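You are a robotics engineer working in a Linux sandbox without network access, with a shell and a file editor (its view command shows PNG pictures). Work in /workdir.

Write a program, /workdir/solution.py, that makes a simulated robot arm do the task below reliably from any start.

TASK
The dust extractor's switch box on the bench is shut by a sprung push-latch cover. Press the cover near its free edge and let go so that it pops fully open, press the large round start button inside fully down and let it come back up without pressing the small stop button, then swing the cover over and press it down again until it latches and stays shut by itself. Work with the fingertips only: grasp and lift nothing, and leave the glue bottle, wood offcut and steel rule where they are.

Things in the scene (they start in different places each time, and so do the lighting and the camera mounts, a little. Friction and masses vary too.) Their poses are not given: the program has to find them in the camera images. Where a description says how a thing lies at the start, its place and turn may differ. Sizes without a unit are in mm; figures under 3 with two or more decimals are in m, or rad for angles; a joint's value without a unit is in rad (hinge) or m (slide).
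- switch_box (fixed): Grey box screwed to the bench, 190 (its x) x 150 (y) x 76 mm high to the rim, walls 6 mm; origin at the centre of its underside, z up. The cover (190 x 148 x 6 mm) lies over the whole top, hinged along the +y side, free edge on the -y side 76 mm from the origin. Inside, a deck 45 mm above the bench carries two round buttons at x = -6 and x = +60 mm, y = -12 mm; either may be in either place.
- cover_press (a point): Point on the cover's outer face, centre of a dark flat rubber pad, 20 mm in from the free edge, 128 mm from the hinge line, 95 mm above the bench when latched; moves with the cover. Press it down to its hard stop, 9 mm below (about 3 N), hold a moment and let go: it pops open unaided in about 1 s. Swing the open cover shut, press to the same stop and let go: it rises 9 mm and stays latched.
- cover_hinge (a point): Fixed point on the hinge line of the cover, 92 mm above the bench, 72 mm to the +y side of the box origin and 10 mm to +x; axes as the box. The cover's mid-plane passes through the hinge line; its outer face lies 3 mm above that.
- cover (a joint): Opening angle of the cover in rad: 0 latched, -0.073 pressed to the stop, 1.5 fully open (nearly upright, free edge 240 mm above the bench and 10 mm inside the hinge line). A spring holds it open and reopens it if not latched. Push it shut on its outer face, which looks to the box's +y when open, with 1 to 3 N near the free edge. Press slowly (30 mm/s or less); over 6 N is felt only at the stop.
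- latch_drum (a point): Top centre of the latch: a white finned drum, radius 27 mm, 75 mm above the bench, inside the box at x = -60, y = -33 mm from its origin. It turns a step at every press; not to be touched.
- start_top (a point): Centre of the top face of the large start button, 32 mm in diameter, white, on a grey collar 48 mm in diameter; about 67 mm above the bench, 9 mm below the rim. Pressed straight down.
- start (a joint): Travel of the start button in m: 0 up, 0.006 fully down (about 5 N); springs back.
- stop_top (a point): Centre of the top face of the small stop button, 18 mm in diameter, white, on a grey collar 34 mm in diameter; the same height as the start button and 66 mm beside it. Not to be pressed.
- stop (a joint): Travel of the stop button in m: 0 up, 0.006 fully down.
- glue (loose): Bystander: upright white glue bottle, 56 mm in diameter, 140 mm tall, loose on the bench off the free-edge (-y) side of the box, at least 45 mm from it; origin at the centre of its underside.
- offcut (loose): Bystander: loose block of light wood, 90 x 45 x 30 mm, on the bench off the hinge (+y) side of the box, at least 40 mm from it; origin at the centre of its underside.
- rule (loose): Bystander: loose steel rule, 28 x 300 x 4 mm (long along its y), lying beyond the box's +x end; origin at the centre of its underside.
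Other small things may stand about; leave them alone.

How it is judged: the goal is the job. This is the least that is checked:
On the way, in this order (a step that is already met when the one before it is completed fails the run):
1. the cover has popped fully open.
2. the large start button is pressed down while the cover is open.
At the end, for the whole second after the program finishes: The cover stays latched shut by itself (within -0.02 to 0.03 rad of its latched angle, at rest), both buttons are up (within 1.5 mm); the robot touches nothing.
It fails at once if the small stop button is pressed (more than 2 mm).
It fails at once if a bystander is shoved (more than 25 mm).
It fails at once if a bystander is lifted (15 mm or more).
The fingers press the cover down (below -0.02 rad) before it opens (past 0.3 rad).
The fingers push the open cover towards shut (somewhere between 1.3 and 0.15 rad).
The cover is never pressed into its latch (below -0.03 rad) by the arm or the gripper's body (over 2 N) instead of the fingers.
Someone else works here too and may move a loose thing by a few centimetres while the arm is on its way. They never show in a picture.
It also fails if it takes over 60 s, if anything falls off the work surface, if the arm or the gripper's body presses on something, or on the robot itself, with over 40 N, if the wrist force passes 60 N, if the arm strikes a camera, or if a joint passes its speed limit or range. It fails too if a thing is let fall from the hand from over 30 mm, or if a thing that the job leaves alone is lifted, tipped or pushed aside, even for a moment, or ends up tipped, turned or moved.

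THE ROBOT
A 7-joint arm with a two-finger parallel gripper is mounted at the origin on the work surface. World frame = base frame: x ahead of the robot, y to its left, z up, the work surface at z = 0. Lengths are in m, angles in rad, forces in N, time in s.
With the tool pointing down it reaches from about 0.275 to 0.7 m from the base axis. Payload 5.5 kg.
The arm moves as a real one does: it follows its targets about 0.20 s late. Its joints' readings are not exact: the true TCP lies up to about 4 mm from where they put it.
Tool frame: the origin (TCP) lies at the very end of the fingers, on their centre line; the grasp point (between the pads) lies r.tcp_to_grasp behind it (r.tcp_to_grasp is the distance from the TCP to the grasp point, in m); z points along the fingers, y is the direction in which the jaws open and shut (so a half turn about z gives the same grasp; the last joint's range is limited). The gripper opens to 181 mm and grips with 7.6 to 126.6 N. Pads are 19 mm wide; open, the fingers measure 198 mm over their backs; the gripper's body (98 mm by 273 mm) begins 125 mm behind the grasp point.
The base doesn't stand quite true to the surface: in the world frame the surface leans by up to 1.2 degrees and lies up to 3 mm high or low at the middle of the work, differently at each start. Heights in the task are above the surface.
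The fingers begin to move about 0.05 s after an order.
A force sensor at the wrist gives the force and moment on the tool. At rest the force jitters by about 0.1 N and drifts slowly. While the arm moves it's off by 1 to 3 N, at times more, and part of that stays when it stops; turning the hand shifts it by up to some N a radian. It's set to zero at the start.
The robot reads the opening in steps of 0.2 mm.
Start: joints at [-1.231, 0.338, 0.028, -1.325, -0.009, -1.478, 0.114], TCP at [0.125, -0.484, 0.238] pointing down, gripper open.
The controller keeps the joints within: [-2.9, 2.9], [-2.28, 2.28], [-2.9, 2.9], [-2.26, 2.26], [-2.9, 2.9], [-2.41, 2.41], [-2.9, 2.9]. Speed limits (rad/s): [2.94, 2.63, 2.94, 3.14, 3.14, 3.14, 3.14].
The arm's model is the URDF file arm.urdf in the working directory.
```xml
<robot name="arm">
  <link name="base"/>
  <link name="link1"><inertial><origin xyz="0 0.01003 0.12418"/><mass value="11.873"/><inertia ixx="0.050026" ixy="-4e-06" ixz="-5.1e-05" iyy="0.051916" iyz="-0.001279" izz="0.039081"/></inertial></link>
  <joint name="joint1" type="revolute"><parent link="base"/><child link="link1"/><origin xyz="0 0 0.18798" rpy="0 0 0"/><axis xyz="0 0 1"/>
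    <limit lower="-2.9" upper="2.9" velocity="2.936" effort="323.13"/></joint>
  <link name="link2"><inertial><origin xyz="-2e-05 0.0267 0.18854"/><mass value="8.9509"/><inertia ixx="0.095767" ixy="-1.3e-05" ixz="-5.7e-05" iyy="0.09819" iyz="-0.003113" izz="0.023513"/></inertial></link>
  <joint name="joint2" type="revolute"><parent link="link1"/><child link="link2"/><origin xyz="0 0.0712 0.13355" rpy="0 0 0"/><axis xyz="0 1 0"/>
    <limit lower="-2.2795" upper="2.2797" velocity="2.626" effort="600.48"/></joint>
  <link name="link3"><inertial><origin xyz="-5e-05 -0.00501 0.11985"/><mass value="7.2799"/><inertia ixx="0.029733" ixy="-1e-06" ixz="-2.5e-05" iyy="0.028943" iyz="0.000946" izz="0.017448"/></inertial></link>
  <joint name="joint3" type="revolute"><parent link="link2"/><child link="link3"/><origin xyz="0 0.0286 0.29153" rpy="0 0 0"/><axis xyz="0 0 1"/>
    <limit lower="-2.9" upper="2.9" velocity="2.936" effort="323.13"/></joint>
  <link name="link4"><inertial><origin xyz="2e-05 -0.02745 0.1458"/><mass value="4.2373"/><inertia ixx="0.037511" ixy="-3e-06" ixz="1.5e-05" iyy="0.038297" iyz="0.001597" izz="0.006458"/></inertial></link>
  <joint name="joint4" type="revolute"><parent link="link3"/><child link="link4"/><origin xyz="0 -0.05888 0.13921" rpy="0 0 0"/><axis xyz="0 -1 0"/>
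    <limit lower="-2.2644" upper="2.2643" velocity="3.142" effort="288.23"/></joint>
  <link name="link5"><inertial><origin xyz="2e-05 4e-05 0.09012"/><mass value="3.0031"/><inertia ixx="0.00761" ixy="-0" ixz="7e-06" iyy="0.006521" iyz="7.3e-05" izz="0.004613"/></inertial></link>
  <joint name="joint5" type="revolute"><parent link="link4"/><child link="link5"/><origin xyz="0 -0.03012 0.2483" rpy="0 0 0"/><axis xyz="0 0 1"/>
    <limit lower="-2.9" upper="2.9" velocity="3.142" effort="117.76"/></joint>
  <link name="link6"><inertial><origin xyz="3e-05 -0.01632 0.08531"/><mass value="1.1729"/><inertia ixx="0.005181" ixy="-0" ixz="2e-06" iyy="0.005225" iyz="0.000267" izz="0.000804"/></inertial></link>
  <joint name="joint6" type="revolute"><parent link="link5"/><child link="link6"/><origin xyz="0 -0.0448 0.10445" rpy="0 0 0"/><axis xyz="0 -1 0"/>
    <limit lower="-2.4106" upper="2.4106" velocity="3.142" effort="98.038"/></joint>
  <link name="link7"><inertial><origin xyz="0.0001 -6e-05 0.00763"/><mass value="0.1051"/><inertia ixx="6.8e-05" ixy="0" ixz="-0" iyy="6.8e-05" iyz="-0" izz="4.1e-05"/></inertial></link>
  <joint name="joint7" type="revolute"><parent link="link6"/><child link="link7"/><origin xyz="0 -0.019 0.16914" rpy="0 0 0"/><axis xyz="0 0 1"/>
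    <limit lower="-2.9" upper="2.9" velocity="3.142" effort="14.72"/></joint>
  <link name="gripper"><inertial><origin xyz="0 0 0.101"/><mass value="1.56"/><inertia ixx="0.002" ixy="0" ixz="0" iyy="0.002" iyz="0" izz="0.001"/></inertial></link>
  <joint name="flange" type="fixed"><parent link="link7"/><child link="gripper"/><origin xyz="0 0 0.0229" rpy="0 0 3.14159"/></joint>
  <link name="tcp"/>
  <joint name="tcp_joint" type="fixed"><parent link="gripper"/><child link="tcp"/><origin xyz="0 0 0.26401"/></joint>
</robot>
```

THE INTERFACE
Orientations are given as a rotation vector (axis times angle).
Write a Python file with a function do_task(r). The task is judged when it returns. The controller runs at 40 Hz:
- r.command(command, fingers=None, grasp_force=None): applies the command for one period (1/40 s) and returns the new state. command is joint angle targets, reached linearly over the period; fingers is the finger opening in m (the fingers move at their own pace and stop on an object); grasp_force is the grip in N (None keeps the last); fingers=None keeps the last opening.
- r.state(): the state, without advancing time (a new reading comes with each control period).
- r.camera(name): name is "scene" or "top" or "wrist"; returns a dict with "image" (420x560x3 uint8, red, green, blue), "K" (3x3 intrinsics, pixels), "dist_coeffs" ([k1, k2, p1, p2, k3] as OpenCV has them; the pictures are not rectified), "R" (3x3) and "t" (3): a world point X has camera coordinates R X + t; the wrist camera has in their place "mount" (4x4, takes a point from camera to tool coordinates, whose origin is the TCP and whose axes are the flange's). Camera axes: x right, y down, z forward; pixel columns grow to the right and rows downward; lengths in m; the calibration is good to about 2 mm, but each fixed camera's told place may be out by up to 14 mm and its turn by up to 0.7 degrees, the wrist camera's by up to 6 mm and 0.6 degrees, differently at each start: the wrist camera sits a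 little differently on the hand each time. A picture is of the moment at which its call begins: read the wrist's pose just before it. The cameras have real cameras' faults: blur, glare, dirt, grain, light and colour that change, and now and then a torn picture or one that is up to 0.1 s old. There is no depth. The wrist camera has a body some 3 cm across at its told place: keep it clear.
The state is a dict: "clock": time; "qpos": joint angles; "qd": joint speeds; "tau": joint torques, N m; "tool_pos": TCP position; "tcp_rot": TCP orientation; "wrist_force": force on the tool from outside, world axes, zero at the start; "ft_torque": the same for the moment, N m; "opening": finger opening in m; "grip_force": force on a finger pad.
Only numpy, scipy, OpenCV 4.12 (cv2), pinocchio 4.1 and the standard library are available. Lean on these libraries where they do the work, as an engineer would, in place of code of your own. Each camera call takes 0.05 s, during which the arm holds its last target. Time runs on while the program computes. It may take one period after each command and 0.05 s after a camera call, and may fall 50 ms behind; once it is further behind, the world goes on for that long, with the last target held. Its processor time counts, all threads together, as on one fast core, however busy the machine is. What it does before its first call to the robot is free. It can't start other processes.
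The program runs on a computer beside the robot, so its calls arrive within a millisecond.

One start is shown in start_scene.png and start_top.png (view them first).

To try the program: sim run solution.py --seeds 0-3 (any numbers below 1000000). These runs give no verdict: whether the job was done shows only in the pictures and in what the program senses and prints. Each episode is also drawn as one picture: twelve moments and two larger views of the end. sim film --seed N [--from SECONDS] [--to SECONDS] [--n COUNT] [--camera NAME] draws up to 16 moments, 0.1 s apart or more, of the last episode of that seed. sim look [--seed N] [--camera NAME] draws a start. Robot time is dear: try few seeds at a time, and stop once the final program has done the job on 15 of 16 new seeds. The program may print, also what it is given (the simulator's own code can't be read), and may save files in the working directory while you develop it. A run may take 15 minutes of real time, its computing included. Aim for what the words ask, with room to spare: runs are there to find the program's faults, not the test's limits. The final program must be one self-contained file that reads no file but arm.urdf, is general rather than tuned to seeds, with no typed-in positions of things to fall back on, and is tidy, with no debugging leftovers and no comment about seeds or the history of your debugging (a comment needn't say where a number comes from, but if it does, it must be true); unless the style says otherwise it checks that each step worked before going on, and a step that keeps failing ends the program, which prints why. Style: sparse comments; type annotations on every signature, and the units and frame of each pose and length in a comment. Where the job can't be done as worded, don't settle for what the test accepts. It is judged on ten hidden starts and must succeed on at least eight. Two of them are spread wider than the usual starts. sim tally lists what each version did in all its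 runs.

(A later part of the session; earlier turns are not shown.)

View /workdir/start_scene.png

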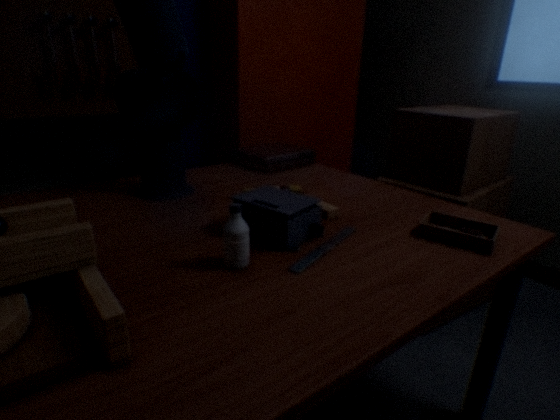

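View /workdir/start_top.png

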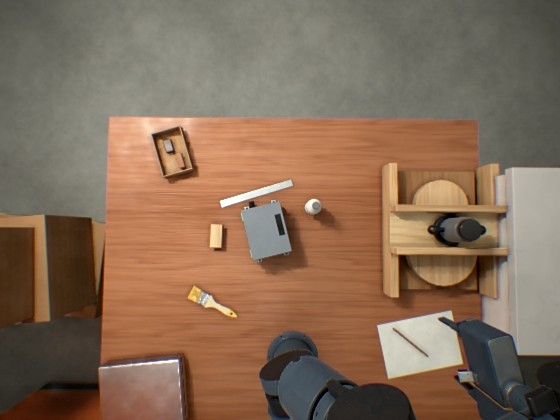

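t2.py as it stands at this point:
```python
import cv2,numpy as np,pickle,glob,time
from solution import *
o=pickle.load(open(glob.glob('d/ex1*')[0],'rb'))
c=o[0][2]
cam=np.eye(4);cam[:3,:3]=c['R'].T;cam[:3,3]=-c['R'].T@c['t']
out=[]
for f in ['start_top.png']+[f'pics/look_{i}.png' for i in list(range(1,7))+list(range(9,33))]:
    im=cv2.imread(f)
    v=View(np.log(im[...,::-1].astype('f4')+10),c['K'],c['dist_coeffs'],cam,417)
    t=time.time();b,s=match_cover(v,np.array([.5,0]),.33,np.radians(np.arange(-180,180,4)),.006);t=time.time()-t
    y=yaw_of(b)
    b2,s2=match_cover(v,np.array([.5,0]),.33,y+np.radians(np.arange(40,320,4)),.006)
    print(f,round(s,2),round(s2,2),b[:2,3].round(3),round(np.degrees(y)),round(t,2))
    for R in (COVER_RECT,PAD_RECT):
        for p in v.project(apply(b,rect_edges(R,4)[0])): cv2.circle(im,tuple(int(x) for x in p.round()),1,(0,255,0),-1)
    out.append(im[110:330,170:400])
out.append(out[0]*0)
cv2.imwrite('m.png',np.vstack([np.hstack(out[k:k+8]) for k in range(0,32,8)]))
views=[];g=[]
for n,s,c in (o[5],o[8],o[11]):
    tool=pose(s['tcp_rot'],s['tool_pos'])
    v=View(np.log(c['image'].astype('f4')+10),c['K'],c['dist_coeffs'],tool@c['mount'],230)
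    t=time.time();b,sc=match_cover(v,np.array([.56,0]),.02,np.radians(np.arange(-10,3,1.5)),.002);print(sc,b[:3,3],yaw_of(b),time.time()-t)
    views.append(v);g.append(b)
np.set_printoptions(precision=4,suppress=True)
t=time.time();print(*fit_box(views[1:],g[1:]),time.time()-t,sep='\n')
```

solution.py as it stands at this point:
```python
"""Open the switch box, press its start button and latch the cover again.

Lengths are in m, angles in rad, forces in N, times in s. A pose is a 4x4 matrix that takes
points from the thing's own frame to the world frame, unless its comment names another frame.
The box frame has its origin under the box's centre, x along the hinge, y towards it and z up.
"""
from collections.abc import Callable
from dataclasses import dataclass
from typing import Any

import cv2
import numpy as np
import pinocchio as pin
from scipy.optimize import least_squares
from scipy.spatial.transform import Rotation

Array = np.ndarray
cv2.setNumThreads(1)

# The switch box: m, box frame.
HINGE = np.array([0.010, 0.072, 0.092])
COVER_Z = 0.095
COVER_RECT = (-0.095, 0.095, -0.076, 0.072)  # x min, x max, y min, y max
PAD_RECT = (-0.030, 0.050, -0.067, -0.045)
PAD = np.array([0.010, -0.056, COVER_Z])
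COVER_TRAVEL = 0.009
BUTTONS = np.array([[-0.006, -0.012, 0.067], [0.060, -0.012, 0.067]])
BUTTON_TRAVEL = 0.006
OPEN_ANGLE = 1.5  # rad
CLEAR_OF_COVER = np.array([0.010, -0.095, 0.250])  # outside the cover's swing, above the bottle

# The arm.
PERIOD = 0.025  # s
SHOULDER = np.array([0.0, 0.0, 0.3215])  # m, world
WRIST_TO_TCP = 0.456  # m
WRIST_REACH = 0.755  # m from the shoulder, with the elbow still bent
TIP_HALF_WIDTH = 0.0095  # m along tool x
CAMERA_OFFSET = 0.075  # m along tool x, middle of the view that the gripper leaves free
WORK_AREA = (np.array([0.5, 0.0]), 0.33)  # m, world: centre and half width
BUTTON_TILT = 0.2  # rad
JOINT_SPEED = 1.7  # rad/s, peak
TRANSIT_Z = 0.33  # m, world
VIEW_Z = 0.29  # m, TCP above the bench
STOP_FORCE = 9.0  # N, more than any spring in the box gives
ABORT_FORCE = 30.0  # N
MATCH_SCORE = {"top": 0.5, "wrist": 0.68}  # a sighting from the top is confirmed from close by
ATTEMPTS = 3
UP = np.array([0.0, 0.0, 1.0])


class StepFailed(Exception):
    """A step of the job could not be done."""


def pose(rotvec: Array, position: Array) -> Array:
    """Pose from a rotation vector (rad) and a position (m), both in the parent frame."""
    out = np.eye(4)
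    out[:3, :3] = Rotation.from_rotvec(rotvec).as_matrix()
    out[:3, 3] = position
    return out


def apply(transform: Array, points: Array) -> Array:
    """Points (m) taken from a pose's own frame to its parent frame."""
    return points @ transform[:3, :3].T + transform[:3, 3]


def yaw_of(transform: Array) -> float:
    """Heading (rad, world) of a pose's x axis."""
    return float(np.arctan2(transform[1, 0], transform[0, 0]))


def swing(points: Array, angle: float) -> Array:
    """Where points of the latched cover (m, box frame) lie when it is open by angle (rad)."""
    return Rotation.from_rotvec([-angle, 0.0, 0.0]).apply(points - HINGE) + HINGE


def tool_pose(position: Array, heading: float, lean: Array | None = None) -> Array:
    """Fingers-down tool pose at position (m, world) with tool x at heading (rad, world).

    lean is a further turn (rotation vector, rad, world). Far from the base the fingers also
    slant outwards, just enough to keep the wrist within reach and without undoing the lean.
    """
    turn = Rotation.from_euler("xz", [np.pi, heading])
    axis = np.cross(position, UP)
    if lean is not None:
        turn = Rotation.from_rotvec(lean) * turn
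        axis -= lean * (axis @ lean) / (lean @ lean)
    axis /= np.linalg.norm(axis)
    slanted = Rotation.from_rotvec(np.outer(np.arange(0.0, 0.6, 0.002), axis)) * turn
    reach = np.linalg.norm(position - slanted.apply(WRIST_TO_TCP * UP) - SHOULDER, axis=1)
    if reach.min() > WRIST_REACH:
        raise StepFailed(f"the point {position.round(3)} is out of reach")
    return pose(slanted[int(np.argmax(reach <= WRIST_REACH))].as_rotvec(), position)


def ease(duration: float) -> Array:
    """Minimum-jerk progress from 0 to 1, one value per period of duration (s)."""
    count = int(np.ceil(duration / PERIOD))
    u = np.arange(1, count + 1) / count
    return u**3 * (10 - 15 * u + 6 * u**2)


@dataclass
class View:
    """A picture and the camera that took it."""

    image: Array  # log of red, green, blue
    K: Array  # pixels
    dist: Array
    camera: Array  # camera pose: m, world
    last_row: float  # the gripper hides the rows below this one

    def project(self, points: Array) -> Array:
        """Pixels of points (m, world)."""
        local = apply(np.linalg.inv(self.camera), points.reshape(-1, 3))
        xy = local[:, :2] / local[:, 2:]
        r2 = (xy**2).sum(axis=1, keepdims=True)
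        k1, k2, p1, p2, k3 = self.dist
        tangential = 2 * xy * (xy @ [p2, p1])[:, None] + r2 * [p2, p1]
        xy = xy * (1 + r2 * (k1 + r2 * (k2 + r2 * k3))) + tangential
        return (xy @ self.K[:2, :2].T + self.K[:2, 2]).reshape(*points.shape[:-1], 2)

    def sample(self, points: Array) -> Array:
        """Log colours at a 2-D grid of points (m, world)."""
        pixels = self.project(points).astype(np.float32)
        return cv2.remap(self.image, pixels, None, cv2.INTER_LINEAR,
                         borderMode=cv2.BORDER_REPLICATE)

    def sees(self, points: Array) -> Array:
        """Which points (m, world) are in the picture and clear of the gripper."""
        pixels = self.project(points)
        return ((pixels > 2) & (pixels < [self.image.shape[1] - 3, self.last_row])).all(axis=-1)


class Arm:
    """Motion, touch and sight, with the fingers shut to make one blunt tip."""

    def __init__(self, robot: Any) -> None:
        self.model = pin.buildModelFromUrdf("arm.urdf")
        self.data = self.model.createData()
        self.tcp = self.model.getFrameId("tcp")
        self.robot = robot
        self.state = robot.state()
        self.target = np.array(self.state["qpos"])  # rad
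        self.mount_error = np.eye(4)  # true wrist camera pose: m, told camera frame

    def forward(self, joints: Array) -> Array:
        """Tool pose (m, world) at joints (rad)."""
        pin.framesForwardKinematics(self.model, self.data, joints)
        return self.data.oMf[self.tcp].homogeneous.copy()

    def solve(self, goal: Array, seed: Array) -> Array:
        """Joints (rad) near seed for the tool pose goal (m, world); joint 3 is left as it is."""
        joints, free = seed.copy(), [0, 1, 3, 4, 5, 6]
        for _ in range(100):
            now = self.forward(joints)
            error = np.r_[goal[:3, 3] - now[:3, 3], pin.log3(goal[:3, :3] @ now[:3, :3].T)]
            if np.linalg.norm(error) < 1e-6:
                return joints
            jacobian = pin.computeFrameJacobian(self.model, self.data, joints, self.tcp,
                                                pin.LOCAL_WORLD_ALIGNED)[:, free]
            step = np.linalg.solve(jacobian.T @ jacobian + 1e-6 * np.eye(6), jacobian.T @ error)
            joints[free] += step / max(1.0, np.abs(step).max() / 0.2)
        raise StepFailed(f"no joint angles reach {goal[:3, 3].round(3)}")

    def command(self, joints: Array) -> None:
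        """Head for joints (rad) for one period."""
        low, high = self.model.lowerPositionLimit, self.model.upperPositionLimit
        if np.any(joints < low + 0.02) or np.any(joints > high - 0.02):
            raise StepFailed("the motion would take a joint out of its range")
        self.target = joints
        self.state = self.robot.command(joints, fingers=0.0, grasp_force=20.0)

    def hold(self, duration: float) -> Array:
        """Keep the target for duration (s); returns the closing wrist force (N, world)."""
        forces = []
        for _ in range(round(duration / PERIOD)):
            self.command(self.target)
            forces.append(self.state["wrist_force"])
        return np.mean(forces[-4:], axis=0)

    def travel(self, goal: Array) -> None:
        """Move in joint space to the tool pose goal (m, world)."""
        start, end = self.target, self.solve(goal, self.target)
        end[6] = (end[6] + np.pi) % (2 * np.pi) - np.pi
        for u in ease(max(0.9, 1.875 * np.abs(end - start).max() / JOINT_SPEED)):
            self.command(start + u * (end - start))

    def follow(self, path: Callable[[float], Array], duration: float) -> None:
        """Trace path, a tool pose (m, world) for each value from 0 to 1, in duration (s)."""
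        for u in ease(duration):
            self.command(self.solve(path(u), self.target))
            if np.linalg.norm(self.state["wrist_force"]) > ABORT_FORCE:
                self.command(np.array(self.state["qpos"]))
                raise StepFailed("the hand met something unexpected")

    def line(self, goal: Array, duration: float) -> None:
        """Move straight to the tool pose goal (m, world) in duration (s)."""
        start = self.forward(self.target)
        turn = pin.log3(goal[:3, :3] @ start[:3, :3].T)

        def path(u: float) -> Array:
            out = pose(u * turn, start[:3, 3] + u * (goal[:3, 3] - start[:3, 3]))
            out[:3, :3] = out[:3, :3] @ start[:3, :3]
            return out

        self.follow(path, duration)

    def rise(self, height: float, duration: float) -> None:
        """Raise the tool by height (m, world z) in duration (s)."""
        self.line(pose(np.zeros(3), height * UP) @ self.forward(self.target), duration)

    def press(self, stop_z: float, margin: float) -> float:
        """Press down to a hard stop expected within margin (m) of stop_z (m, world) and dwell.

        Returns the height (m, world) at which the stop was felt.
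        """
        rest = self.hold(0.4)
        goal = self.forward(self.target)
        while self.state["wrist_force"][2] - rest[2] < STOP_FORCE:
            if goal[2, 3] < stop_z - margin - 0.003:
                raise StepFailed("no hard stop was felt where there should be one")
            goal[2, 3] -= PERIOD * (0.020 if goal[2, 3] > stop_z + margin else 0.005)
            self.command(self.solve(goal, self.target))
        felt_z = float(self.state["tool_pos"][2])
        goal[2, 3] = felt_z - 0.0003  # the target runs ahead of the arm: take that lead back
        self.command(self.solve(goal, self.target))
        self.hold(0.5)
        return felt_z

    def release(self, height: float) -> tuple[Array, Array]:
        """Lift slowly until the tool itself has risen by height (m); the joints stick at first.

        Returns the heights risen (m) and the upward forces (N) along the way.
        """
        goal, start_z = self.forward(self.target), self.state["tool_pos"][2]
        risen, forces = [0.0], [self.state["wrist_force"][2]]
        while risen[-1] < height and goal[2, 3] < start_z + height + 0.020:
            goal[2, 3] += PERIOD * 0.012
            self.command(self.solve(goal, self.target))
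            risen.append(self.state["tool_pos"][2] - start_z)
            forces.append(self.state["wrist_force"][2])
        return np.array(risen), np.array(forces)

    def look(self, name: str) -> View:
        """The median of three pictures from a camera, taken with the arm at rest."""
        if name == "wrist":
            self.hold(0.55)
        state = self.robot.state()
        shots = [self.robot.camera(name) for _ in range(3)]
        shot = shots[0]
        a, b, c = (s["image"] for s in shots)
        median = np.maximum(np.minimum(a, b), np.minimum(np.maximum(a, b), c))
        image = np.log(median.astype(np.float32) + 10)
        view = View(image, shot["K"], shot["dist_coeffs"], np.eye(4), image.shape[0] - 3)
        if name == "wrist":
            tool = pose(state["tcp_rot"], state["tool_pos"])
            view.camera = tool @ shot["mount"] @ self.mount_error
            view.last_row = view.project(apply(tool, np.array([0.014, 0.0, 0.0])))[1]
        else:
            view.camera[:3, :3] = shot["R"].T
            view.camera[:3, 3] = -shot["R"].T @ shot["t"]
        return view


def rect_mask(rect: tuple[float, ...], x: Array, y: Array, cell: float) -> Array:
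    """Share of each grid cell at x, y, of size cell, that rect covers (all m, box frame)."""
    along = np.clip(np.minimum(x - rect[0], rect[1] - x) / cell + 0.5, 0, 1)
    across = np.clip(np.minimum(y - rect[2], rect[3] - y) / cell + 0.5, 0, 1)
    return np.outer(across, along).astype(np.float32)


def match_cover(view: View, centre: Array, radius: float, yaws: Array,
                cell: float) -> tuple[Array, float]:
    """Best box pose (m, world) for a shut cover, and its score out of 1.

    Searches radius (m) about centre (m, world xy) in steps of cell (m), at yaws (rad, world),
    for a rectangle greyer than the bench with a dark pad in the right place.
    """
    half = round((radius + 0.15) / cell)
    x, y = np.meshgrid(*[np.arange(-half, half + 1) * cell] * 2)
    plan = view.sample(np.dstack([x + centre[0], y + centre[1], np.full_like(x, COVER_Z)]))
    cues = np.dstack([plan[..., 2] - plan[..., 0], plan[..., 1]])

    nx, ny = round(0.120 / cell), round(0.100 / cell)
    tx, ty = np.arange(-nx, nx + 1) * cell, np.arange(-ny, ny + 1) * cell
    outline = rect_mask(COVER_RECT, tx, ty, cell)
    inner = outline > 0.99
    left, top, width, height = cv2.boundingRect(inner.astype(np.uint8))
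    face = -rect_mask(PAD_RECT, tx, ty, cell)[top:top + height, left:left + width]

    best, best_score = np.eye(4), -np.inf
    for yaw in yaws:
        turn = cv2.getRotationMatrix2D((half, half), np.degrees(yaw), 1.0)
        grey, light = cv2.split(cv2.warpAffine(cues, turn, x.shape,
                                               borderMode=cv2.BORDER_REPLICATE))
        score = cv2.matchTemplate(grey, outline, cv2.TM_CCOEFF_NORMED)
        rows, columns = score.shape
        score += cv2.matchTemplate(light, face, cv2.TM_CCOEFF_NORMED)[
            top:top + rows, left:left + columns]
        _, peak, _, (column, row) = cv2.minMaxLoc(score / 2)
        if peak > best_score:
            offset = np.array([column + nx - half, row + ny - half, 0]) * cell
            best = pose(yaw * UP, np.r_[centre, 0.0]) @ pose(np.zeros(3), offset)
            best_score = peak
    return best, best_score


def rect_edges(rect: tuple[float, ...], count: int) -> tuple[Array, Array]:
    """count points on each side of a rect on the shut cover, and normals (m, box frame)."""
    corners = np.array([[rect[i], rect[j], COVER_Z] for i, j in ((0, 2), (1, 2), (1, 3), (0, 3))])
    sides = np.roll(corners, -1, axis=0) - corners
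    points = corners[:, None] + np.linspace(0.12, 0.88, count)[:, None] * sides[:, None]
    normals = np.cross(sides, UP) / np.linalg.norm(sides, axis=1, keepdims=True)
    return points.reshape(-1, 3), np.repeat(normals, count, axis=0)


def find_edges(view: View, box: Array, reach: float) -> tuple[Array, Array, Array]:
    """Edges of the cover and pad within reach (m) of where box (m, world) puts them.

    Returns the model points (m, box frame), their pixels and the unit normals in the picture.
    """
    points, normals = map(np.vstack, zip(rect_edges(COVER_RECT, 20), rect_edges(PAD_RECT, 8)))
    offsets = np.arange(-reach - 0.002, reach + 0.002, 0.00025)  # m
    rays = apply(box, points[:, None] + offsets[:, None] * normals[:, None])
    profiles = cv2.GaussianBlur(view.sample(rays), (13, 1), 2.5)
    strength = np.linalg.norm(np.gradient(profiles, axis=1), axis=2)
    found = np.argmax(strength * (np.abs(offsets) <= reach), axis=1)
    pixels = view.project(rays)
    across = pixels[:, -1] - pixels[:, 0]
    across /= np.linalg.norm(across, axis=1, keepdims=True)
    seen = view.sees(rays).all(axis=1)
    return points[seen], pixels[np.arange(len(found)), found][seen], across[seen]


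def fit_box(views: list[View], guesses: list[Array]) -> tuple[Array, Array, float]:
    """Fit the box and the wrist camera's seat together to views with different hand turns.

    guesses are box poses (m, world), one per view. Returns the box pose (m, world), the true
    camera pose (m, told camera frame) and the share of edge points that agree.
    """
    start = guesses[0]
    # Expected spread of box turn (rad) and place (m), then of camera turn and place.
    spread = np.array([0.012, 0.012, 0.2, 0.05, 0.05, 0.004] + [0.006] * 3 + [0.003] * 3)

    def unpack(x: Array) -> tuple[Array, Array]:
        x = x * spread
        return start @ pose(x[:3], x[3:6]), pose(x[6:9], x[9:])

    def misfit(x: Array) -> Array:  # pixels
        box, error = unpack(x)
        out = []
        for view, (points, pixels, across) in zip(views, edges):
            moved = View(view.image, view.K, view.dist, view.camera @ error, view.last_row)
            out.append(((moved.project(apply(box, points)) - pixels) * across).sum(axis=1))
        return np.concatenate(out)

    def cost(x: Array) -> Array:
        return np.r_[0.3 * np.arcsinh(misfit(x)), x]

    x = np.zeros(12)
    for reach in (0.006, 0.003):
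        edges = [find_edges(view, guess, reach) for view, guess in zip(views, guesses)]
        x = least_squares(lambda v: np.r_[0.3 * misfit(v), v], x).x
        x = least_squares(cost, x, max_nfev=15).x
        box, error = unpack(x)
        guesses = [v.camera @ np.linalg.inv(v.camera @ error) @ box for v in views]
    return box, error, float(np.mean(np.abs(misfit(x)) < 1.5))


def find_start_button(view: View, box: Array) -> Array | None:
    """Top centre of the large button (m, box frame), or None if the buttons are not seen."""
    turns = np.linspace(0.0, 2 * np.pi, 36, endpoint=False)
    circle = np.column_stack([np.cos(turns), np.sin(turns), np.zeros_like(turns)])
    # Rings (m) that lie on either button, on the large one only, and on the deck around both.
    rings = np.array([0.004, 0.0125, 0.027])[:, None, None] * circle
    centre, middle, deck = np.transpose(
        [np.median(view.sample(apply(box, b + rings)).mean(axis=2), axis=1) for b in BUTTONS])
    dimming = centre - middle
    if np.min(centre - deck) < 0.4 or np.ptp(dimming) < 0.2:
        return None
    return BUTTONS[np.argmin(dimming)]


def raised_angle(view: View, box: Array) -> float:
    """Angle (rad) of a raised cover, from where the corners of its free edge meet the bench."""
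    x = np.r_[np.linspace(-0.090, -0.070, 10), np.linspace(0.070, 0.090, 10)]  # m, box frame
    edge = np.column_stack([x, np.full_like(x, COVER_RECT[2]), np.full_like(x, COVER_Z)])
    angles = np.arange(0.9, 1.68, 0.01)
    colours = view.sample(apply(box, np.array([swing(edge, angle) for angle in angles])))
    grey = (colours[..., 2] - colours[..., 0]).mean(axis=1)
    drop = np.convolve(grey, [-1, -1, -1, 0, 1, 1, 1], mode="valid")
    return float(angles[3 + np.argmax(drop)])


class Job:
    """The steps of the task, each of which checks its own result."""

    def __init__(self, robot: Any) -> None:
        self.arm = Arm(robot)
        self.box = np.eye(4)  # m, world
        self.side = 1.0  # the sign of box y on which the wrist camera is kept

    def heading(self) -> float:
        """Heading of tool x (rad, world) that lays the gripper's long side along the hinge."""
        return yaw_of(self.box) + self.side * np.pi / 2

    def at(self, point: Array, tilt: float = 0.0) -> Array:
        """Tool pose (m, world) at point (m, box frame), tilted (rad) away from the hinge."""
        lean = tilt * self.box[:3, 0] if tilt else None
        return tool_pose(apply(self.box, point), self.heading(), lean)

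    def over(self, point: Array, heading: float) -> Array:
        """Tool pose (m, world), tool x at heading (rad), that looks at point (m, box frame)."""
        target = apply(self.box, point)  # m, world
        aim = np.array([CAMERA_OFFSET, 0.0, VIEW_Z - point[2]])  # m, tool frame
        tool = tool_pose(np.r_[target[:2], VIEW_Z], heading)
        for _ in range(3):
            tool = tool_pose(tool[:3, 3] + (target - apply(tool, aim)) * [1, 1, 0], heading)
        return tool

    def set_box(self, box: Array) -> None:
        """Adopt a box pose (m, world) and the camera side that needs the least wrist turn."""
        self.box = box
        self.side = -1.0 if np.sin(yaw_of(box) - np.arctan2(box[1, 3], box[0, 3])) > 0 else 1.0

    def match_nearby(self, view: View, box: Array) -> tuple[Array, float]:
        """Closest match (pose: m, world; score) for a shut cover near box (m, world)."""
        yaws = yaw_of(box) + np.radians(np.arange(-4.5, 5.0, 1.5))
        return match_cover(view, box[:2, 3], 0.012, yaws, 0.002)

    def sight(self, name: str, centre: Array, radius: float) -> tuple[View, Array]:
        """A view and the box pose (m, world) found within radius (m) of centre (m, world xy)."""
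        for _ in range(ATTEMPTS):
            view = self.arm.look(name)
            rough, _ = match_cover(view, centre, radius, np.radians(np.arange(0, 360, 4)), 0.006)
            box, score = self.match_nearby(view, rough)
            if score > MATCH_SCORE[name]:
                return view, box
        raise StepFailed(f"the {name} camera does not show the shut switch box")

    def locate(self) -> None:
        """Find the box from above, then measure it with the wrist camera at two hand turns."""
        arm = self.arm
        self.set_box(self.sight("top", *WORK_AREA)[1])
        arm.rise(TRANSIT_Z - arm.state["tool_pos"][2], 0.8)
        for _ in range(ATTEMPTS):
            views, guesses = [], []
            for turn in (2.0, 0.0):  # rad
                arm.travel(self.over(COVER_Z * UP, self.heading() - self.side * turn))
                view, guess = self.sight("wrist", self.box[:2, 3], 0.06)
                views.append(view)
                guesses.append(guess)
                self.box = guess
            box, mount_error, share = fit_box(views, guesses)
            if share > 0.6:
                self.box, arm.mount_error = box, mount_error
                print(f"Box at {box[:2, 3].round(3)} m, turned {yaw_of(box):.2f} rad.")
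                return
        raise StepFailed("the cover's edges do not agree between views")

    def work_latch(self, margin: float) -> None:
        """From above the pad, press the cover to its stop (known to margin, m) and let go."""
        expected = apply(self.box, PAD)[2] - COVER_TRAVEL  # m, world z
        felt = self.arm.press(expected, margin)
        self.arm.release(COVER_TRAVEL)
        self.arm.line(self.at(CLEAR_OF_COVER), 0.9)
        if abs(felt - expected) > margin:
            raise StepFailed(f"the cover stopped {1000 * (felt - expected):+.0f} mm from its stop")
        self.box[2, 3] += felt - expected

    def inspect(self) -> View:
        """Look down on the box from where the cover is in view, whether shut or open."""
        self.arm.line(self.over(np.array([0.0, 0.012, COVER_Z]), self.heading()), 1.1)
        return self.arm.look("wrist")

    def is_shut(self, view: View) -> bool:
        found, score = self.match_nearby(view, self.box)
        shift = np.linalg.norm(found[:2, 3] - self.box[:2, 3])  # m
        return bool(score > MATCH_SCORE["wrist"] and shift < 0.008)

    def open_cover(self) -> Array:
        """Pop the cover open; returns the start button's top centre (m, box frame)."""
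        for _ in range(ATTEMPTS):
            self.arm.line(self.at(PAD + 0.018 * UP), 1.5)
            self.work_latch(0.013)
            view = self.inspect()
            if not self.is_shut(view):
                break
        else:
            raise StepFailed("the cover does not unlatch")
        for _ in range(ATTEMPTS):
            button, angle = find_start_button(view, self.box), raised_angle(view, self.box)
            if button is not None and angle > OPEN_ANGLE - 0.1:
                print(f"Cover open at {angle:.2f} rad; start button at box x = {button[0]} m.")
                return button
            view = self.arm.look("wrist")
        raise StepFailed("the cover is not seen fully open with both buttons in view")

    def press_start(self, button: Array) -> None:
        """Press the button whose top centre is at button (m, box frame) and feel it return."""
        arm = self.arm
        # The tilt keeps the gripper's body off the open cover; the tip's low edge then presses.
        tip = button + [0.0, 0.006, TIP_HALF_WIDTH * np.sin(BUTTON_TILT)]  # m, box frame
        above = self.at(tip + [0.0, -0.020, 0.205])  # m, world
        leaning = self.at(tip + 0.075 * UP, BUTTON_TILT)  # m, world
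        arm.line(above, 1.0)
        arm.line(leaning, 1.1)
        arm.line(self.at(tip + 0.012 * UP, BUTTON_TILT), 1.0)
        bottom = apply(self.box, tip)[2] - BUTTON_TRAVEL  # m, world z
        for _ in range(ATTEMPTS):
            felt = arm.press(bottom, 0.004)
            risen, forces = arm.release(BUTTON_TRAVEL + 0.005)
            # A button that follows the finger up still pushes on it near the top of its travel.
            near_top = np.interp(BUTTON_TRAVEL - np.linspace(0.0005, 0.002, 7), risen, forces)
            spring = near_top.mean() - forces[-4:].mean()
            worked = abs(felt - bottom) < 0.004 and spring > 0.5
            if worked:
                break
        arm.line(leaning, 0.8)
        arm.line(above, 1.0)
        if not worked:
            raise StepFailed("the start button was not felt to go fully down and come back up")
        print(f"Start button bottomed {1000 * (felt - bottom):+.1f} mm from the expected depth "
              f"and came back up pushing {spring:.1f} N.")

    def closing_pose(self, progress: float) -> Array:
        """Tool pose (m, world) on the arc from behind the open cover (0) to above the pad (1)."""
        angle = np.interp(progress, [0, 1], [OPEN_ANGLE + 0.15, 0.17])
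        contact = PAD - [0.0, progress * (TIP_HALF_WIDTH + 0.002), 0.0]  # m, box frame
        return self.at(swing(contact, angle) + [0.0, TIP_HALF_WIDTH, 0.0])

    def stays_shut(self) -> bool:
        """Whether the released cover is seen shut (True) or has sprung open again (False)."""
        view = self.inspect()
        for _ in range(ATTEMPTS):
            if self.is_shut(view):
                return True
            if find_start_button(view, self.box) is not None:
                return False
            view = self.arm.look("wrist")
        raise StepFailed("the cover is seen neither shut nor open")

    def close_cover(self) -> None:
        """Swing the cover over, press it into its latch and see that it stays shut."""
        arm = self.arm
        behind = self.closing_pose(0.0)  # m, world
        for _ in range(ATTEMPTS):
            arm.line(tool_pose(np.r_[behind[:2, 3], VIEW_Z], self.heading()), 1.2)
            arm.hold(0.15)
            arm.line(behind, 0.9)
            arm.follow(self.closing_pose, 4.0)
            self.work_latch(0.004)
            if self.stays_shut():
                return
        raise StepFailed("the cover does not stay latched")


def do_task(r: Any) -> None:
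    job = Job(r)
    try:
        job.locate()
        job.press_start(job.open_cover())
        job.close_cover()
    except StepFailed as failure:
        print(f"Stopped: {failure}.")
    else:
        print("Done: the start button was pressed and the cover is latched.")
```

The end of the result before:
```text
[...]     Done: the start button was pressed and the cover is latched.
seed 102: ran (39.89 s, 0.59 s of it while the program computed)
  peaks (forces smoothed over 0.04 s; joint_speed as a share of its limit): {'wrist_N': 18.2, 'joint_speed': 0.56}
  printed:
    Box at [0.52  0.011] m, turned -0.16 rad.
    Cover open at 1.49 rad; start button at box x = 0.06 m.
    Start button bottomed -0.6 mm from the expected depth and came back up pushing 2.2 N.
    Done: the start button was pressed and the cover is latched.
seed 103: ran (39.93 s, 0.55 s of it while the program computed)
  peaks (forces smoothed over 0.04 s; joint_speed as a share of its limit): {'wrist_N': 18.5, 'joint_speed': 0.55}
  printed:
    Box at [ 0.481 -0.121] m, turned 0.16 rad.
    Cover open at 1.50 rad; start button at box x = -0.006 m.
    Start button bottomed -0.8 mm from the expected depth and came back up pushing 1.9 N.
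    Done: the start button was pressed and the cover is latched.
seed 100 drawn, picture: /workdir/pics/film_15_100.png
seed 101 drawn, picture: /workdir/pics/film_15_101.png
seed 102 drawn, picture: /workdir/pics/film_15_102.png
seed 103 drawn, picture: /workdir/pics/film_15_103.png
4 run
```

```bash
cd /workdir; python3 - <<'E'
s=open('solution.py').read()
i=s.index("        xy = local[:, :2] / local[:, 2:]"); j=s.index("    def sample(")
s=s[:i]+'''        pixels, _ = cv2.projectPoints(local, np.zeros(3), np.zeros(3), self.K, self.dist)
        return pixels.reshape(*points.shape[:-1], 2)

'''+s[j:]
s=s.replace("goal: Array, seed: Array","goal: Array, guess: Array").replace("near seed for","near guess for").replace("seed.copy()","guess.copy()")
s=s.replace("returns the closing wrist force","returns the final wrist force")
s=s.replace('''    def is_shut(self, view: View) -> bool:
''','''    def is_shut(self, view: View) -> bool:
        """Whether the cover and its pad are seen where they lie when latched."""
''')
open('solution.py','w').write(s)
E
grep -n -i seed solution.py; awk 'length>100' solution.py; python3 t2.py | tail -16; sim run solution.py --seeds 200-203
```

View /workdir/pics/film_15_101.png

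```text
pics/look_30.png 0.93 0.54 [ 0.59  -0.037] 20 0.19
pics/look_31.png 0.92 0.54 [ 0.542 -0.087] 4 0.22
pics/look_32.png 0.91 0.51 [0.478 0.075] 12 0.19
0.9645392894744873 [ 5.61995128e-01 -1.39512947e-04  0.00000000e+00] -0.06981317007977318 0.09663581848144531
0.9538136124610901 [ 5.61995128e-01 -1.39512947e-04  0.00000000e+00] -0.06981317007977318 0.09773612022399902
0.806684136390686 [ 0.56182362 -0.00408343  0.        ] -0.04363323129985824 0.0866236686706543
[[ 0.9976  0.0692 -0.0014  0.562 ]
 [-0.0692  0.9976 -0.0011 -0.0024]
 [ 0.0013  0.0011  1.     -0.0018]
 [ 0.      0.      0.      1.    ]]
[[ 1.     -0.0001  0.0019  0.0009]
 [ 0.0001  1.      0.0001  0.    ]
 [-0.0019 -0.0001  1.     -0.001 ]
 [ 0.      0.      0.      1.    ]]
0.949748743718593
0.20307517051696777
seed 200: ran (40.06 s, 0.88 s of it while the program computed)
  peaks (forces smoothed over 0.04 s; joint_speed as a share of its limit): {'wrist_N': 17.78, 'joint_speed': 0.55}
  printed:
    Box at [ 0.586 -0.037] m, turned -0.45 rad.
    Cover open at 1.49 rad; start button at box x = -0.006 m.
    Start button bottomed -1.0 mm from the expected depth and came back up pushing 1.6 N.
    Done: the start button was pressed and the cover is latched.
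seed 201: ran (40.15 s, 0.78 s of it while the program computed)
  peaks (forces smoothed over 0.04 s; joint_speed as a share of its limit): {'wrist_N': 17.16, 'joint_speed': 0.54}
  printed:
    Box at [ 0.584 -0.113] m, turned -0.04 rad.
    Cover open at 1.49 rad; start button at box x = -0.006 m.
    Start button bottomed -0.6 mm from the expected depth and came back up pushing 2.3 N.
    Done: the start button was pressed and the cover is latched.
seed 202: ran (39.93 s, 0.68 s of it while the program computed)
  peaks (forces smoothed over 0.04 s; joint_speed as a share of its limit): {'wrist_N': 18.38, 'joint_speed': 0.53}
  printed:
    Box at [ 0.506 -0.052] m, turned 0.47 rad.
    Cover open at 1.50 rad; start button at box x = 0.06 m.
    Start button bottomed -0.7 mm from the expected depth and came back up pushing 1.8 N.
    Done: the start button was pressed and the cover is latched.
seed 203: ran (39.61 s, 0.93 s of it while the program computed)
  peaks (forces smoothed over 0.04 s; joint_speed as a share of its limit): {'wrist_N': 17.76, 'joint_speed': 0.56}
  printed:
    Box at [ 0.608 -0.051] m, turned -0.51 rad.
    Cover open at 1.50 rad; start button at box x = -0.006 m.
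    Start button bottomed -1.3 mm from the expected depth and came back up pushing 2.6 N.
    Done: the start button was pressed and the cover is latched.
seed 200 drawn, picture: /workdir/pics/film_19_200.png
seed 201 drawn, picture: /workdir/pics/film_19_201.png
seed 202 drawn, picture: /workdir/pics/film_19_202.png
seed 203 drawn, picture: /workdir/pics/film_19_203.png
4 run
```

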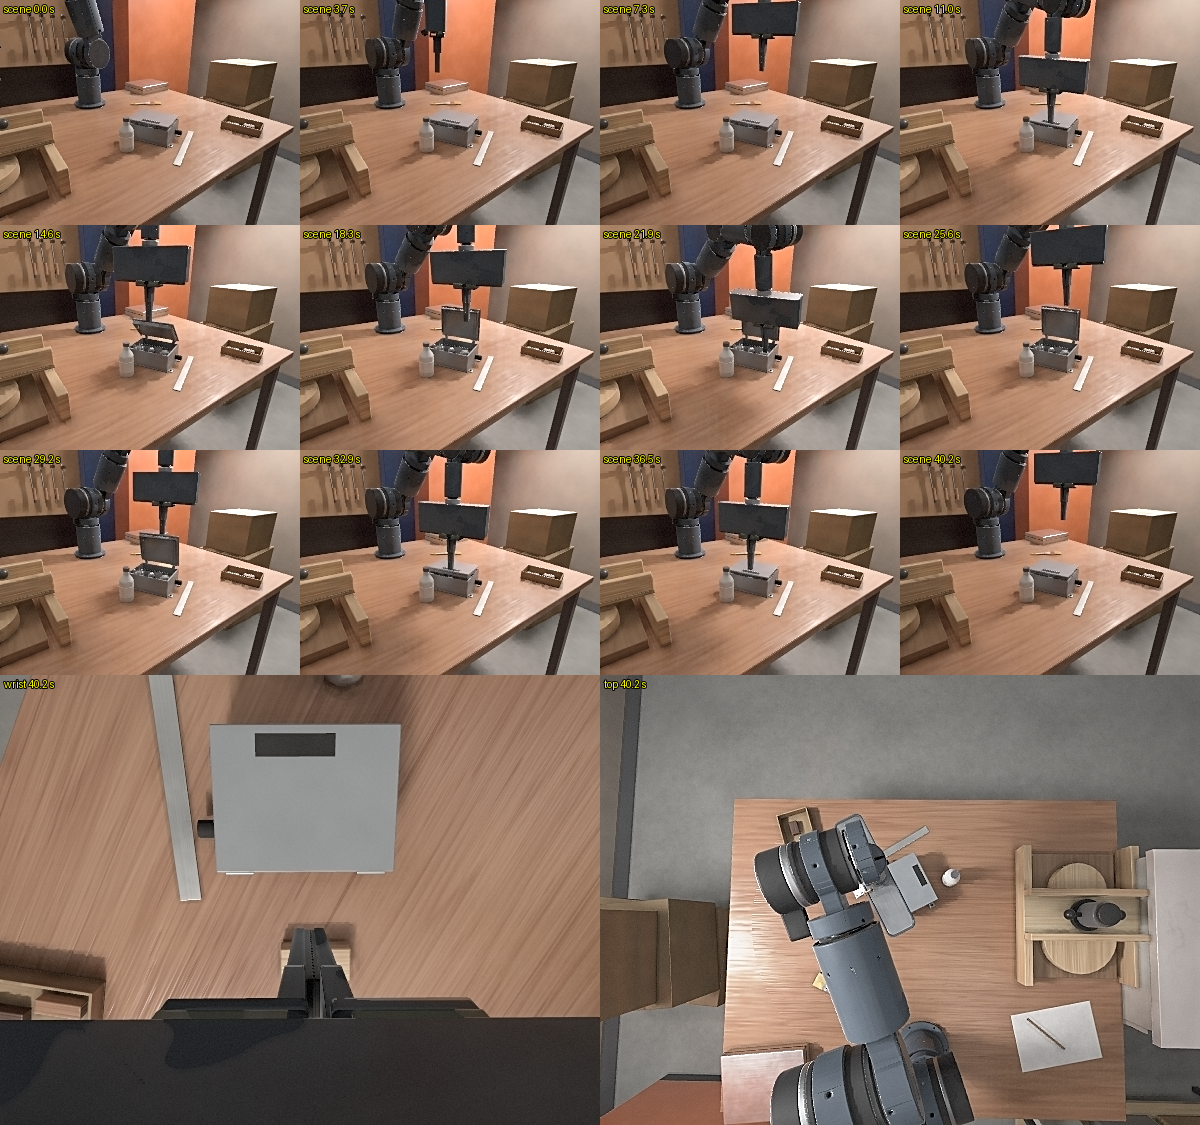

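```bash
cd /workdir; sim run solution.py --seeds 204-209 | grep -v drawn; sim run solution.py --seeds 210-215| grep -v drawn; python3 - <<'E'
import cv2,glob,numpy as np
rows=[]
for s in range(200,216):
    im=cv2.imread(glob.glob(f'pics/film_*_{s}.png')[0])
    t=lambda r,c: im[225*r+40:225*r+190,300*c+70:300*c+230]
    rows.append(np.hstack([t(0,0),t(1,1),t(1,2),t(2,3),cv2.resize(im[675:,:600],(200,150))]))
cv2.imwrite('m.png',np.hstack([np.vstack(rows[:8]),np.vstack(rows[8:])]))
E
sim tally
```

View /workdir/m.png

```text
seed 204: ran (40.58 s, 1.16 s of it while the program computed)
  peaks (forces smoothed over 0.04 s; joint_speed as a share of its limit): {'wrist_N': 17.98, 'joint_speed': 0.57}
  printed:
    Box at [0.538 0.125] m, turned -0.31 rad.
    Cover open at 1.49 rad; start button at box x = -0.006 m.
    Start button bottomed -0.7 mm from the expected depth and came back up pushing 2.2 N.
    Done: the start button was pressed and the cover is latched.
seed 205: ran (41.08 s, 1.56 s of it while the program computed)
  peaks (forces smoothed over 0.04 s; joint_speed as a share of its limit): {'wrist_N': 20.1, 'joint_speed': 0.56}
  printed:
    Box at [ 0.474 -0.023] m, turned 0.14 rad.
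    Cover open at 1.50 rad; start button at box x = -0.006 m.
    Start button bottomed -0.8 mm from the expected depth and came back up pushing 2.0 N.
    Done: the start button was pressed and the cover is latched.
seed 206: ran (40.45 s, 1.23 s of it while the program computed)
  peaks (forces smoothed over 0.04 s; joint_speed as a share of its limit): {'wrist_N': 16.71, 'joint_speed': 0.55}
  printed:
    Box at [ 0.616 -0.036] m, turned -0.01 rad.
    Cover open at 1.50 rad; start button at box x = 0.06 m.
    Start button bottomed -0.4 mm from the expected depth and came back up pushing 1.9 N.
    Done: the start button was pressed and the cover is latched.
seed 207: ran (40.81 s, 1.03 s of it while the program computed)
  peaks (forces smoothed over 0.04 s; joint_speed as a share of its limit): {'wrist_N': 17.28, 'joint_speed': 0.56}
  printed:
    Box at [0.618 0.08 ] m, turned 0.36 rad.
    Cover open at 1.50 rad; start button at box x = 0.06 m.
    Start button bottomed -1.4 mm from the expected depth and came back up pushing 2.4 N.
    Done: the start button was pressed and the cover is latched.
seed 208: ran (40.59 s, 0.67 s of it while the program computed)
  peaks (forces smoothed over 0.04 s; joint_speed as a share of its limit): {'wrist_N': 16.89, 'joint_speed': 0.55}
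  printed:
    Box at [0.619 0.048] m, turned 0.45 rad.
    Cover open at 1.50 rad; start button at box x = 0.06 m.
    Start button bottomed -0.6 mm from the expected depth and came back up pushing 2.5 N.
    Done: the start button was pressed and the cover is latched.
seed 209: ran (40.7 s, 0.68 s of it while the program computed)
  peaks (forces smoothed over 0.04 s; joint_speed as a share of its limit): {'wrist_N': 17.47, 'joint_speed': 0.56}
  printed:
    Box at [0.603 0.048] m, turned -0.00 rad.
    Cover open at 1.51 rad; start button at box x = 0.06 m.
    Start button bottomed -1.7 mm from the expected depth and came back up pushing 2.1 N.
    Done: the start button was pressed and the cover is latched.
6 run
seed 210: ran (40.12 s, 0.79 s of it while the program computed)
  peaks (forces smoothed over 0.04 s; joint_speed as a share of its limit): {'wrist_N': 17.87, 'joint_speed': 0.56}
  printed:
    Box at [ 0.643 -0.047] m, turned -0.34 rad.
    Cover open at 1.50 rad; start button at box x = 0.06 m.
    Start button bottomed -1.2 mm from the expected depth and came back up pushing 1.6 N.
    Done: the start button was pressed and the cover is latched.
seed 211: ran (40.63 s, 0.9 s of it while the program computed)
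  peaks (forces smoothed over 0.04 s; joint_speed as a share of its limit): {'wrist_N': 17.63, 'joint_speed': 0.56}
  printed:
    Box at [0.64  0.082] m, turned -0.02 rad.
    Cover open at 1.50 rad; start button at box x = -0.006 m.
    Start button bottomed -0.7 mm from the expected depth and came back up pushing 1.4 N.
    Done: the start button was pressed and the cover is latched.
seed 212: ran (40.23 s, 1.05 s of it while the program computed)
  peaks (forces smoothed over 0.04 s; joint_speed as a share of its limit): {'wrist_N': 18.72, 'joint_speed': 0.56}
  printed:
    Box at [0.503 0.012] m, turned 0.15 rad.
    Cover open at 1.51 rad; start button at box x = 0.06 m.
    Start button bottomed -0.4 mm from the expected depth and came back up pushing 2.0 N.
    Done: the start button was pressed and the cover is latched.
seed 213: ran (40.72 s, 0.82 s of it while the program computed)
  peaks (forces smoothed over 0.04 s; joint_speed as a share of its limit): {'wrist_N': 19.02, 'joint_speed': 0.56}
  printed:
    Box at [ 0.527 -0.012] m, turned -0.37 rad.
    Cover open at 1.49 rad; start button at box x = -0.006 m.
    Start button bottomed -0.8 mm from the expected depth and came back up pushing 3.0 N.
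    Done: the start button was pressed and the cover is latched.
seed 214: ran (39.95 s, 0.55 s of it while the program computed)
  peaks (forces smoothed over 0.04 s; joint_speed as a share of its limit): {'wrist_N': 20.4, 'joint_speed': 0.56}
  printed:
    Box at [0.47  0.066] m, turned 0.82 rad.
    Cover open at 1.50 rad; start button at box x = 0.06 m.
    Start button bottomed +0.1 mm from the expected depth and came back up pushing 2.1 N.
    Done: the start button was pressed and the cover is latched.
seed 215: ran (40.08 s, 0.85 s of it while the program computed)
  peaks (forces smoothed over 0.04 s; joint_speed as a share of its limit): {'wrist_N': 17.59, 'joint_speed': 0.53}
  printed:
    Box at [ 0.592 -0.17 ] m, turned 0.54 rad.
    Cover open at 1.50 rad; start button at box x = -0.006 m.
    Start button bottomed -0.5 mm from the expected depth and came back up pushing 2.4 N.
    Done: the start button was pressed and the cover is latched.
6 run
version 1, ex1.py: 1 runs, on seeds 3; peak wrist force 2 N, highest fall 0 mm, largest shift of a thing to be left alone 0 mm
version 2, dev.py: 2 runs, on seeds 1,11; peak wrist force 29 N, highest fall 0 mm, largest shift of a thing to be left alone 0 mm
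version 3, dev.py: 2 runs, on seeds 1,11; peak wrist force 17 N, highest fall 0 mm, largest shift of a thing to be left alone 0 mm
version 4, dev.py: 2 runs, on seeds 1,5; peak wrist force 18 N, highest fall 0 mm, largest shift of a thing to be left alone 0 mm
version 5, dev.py: 4 runs, on seeds 11,40-42; peak wrist force 19 N, highest fall 0 mm, largest shift of a thing to be left alone 0 mm
version 6, solution.py: 4 runs, on seeds 100-103; peak wrist force 18 N, highest fall 0 mm, largest shift of a thing to be left alone 0 mm
version 7, solution.py as it stands: 16 runs, on seeds 200-215; peak wrist force 20 N, highest fall 0 mm, largest shift of a thing to be left alone 0 mm
```

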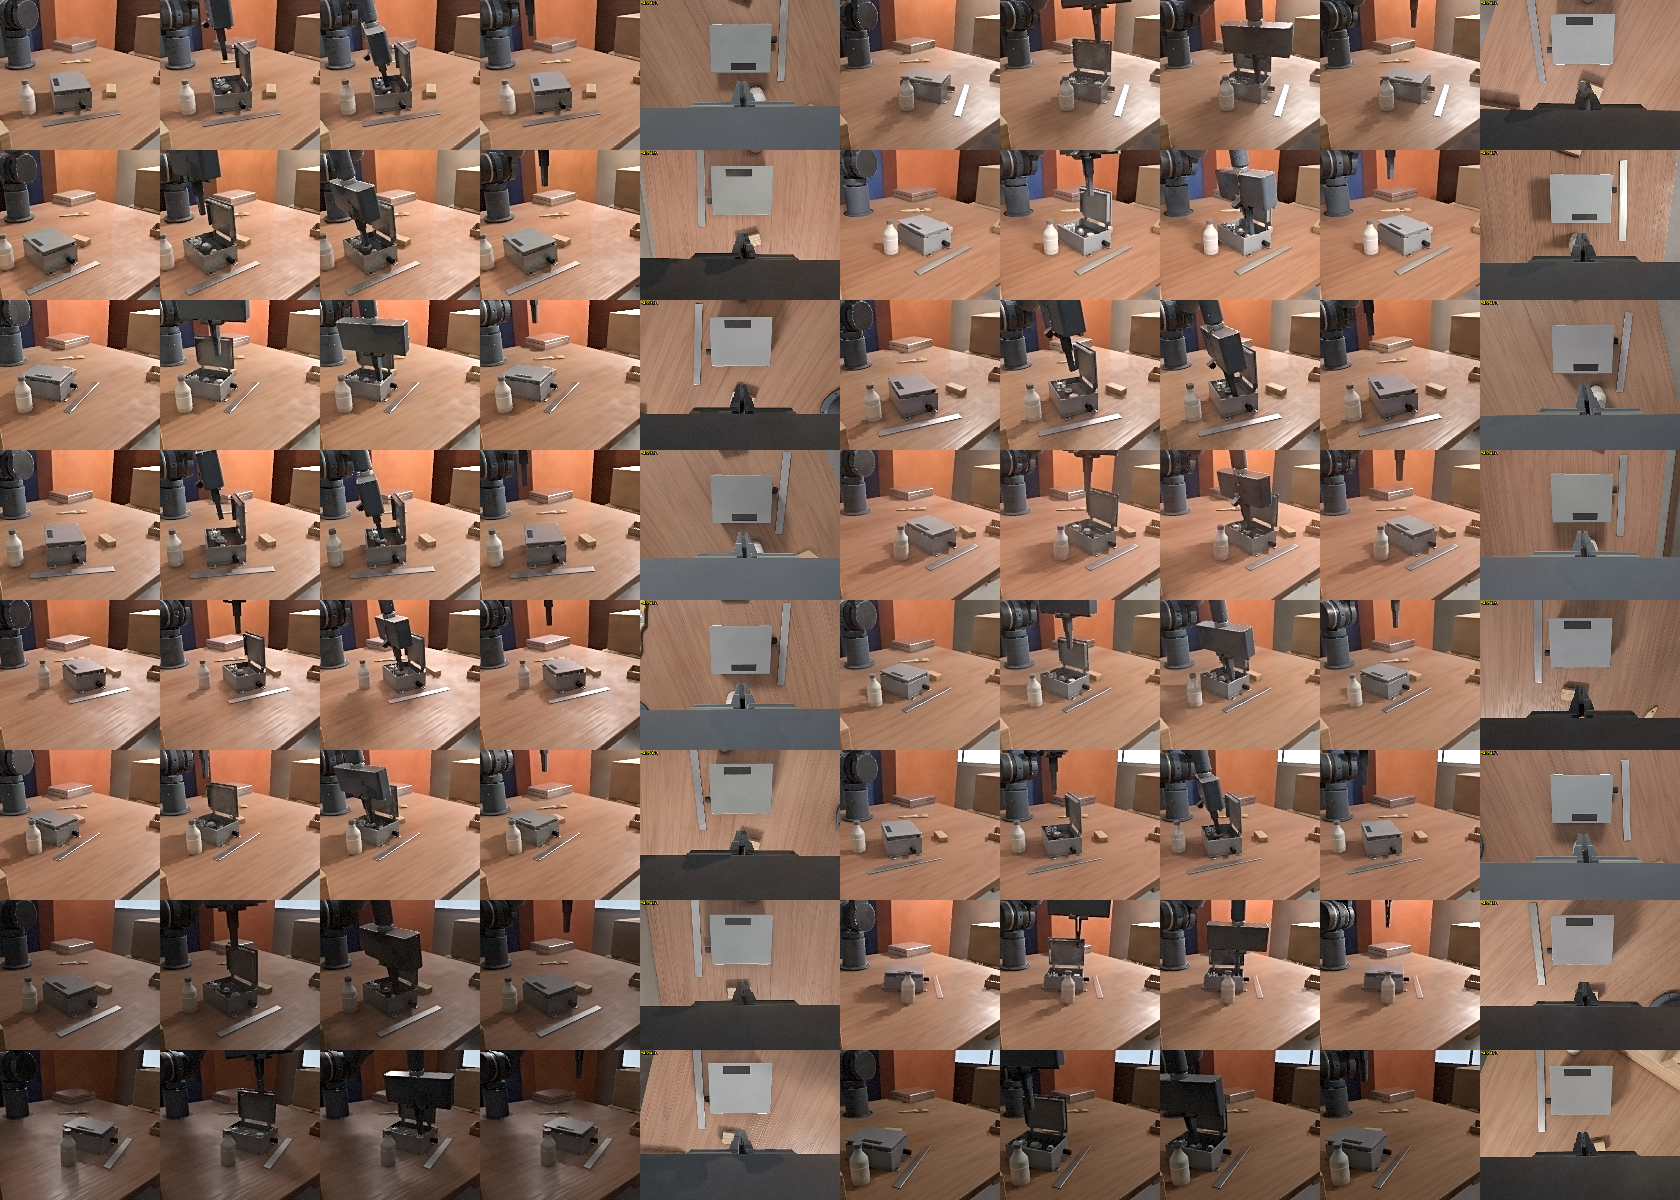

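```bash
cd /workdir; rm -rf d dev.py tail.py ex1.py t1.py t2.py t3.py tr.py show.py m.png __pycache__; ls
```

```text
arm.urdf
pics
solution.py
start_scene.png
start_top.png
```

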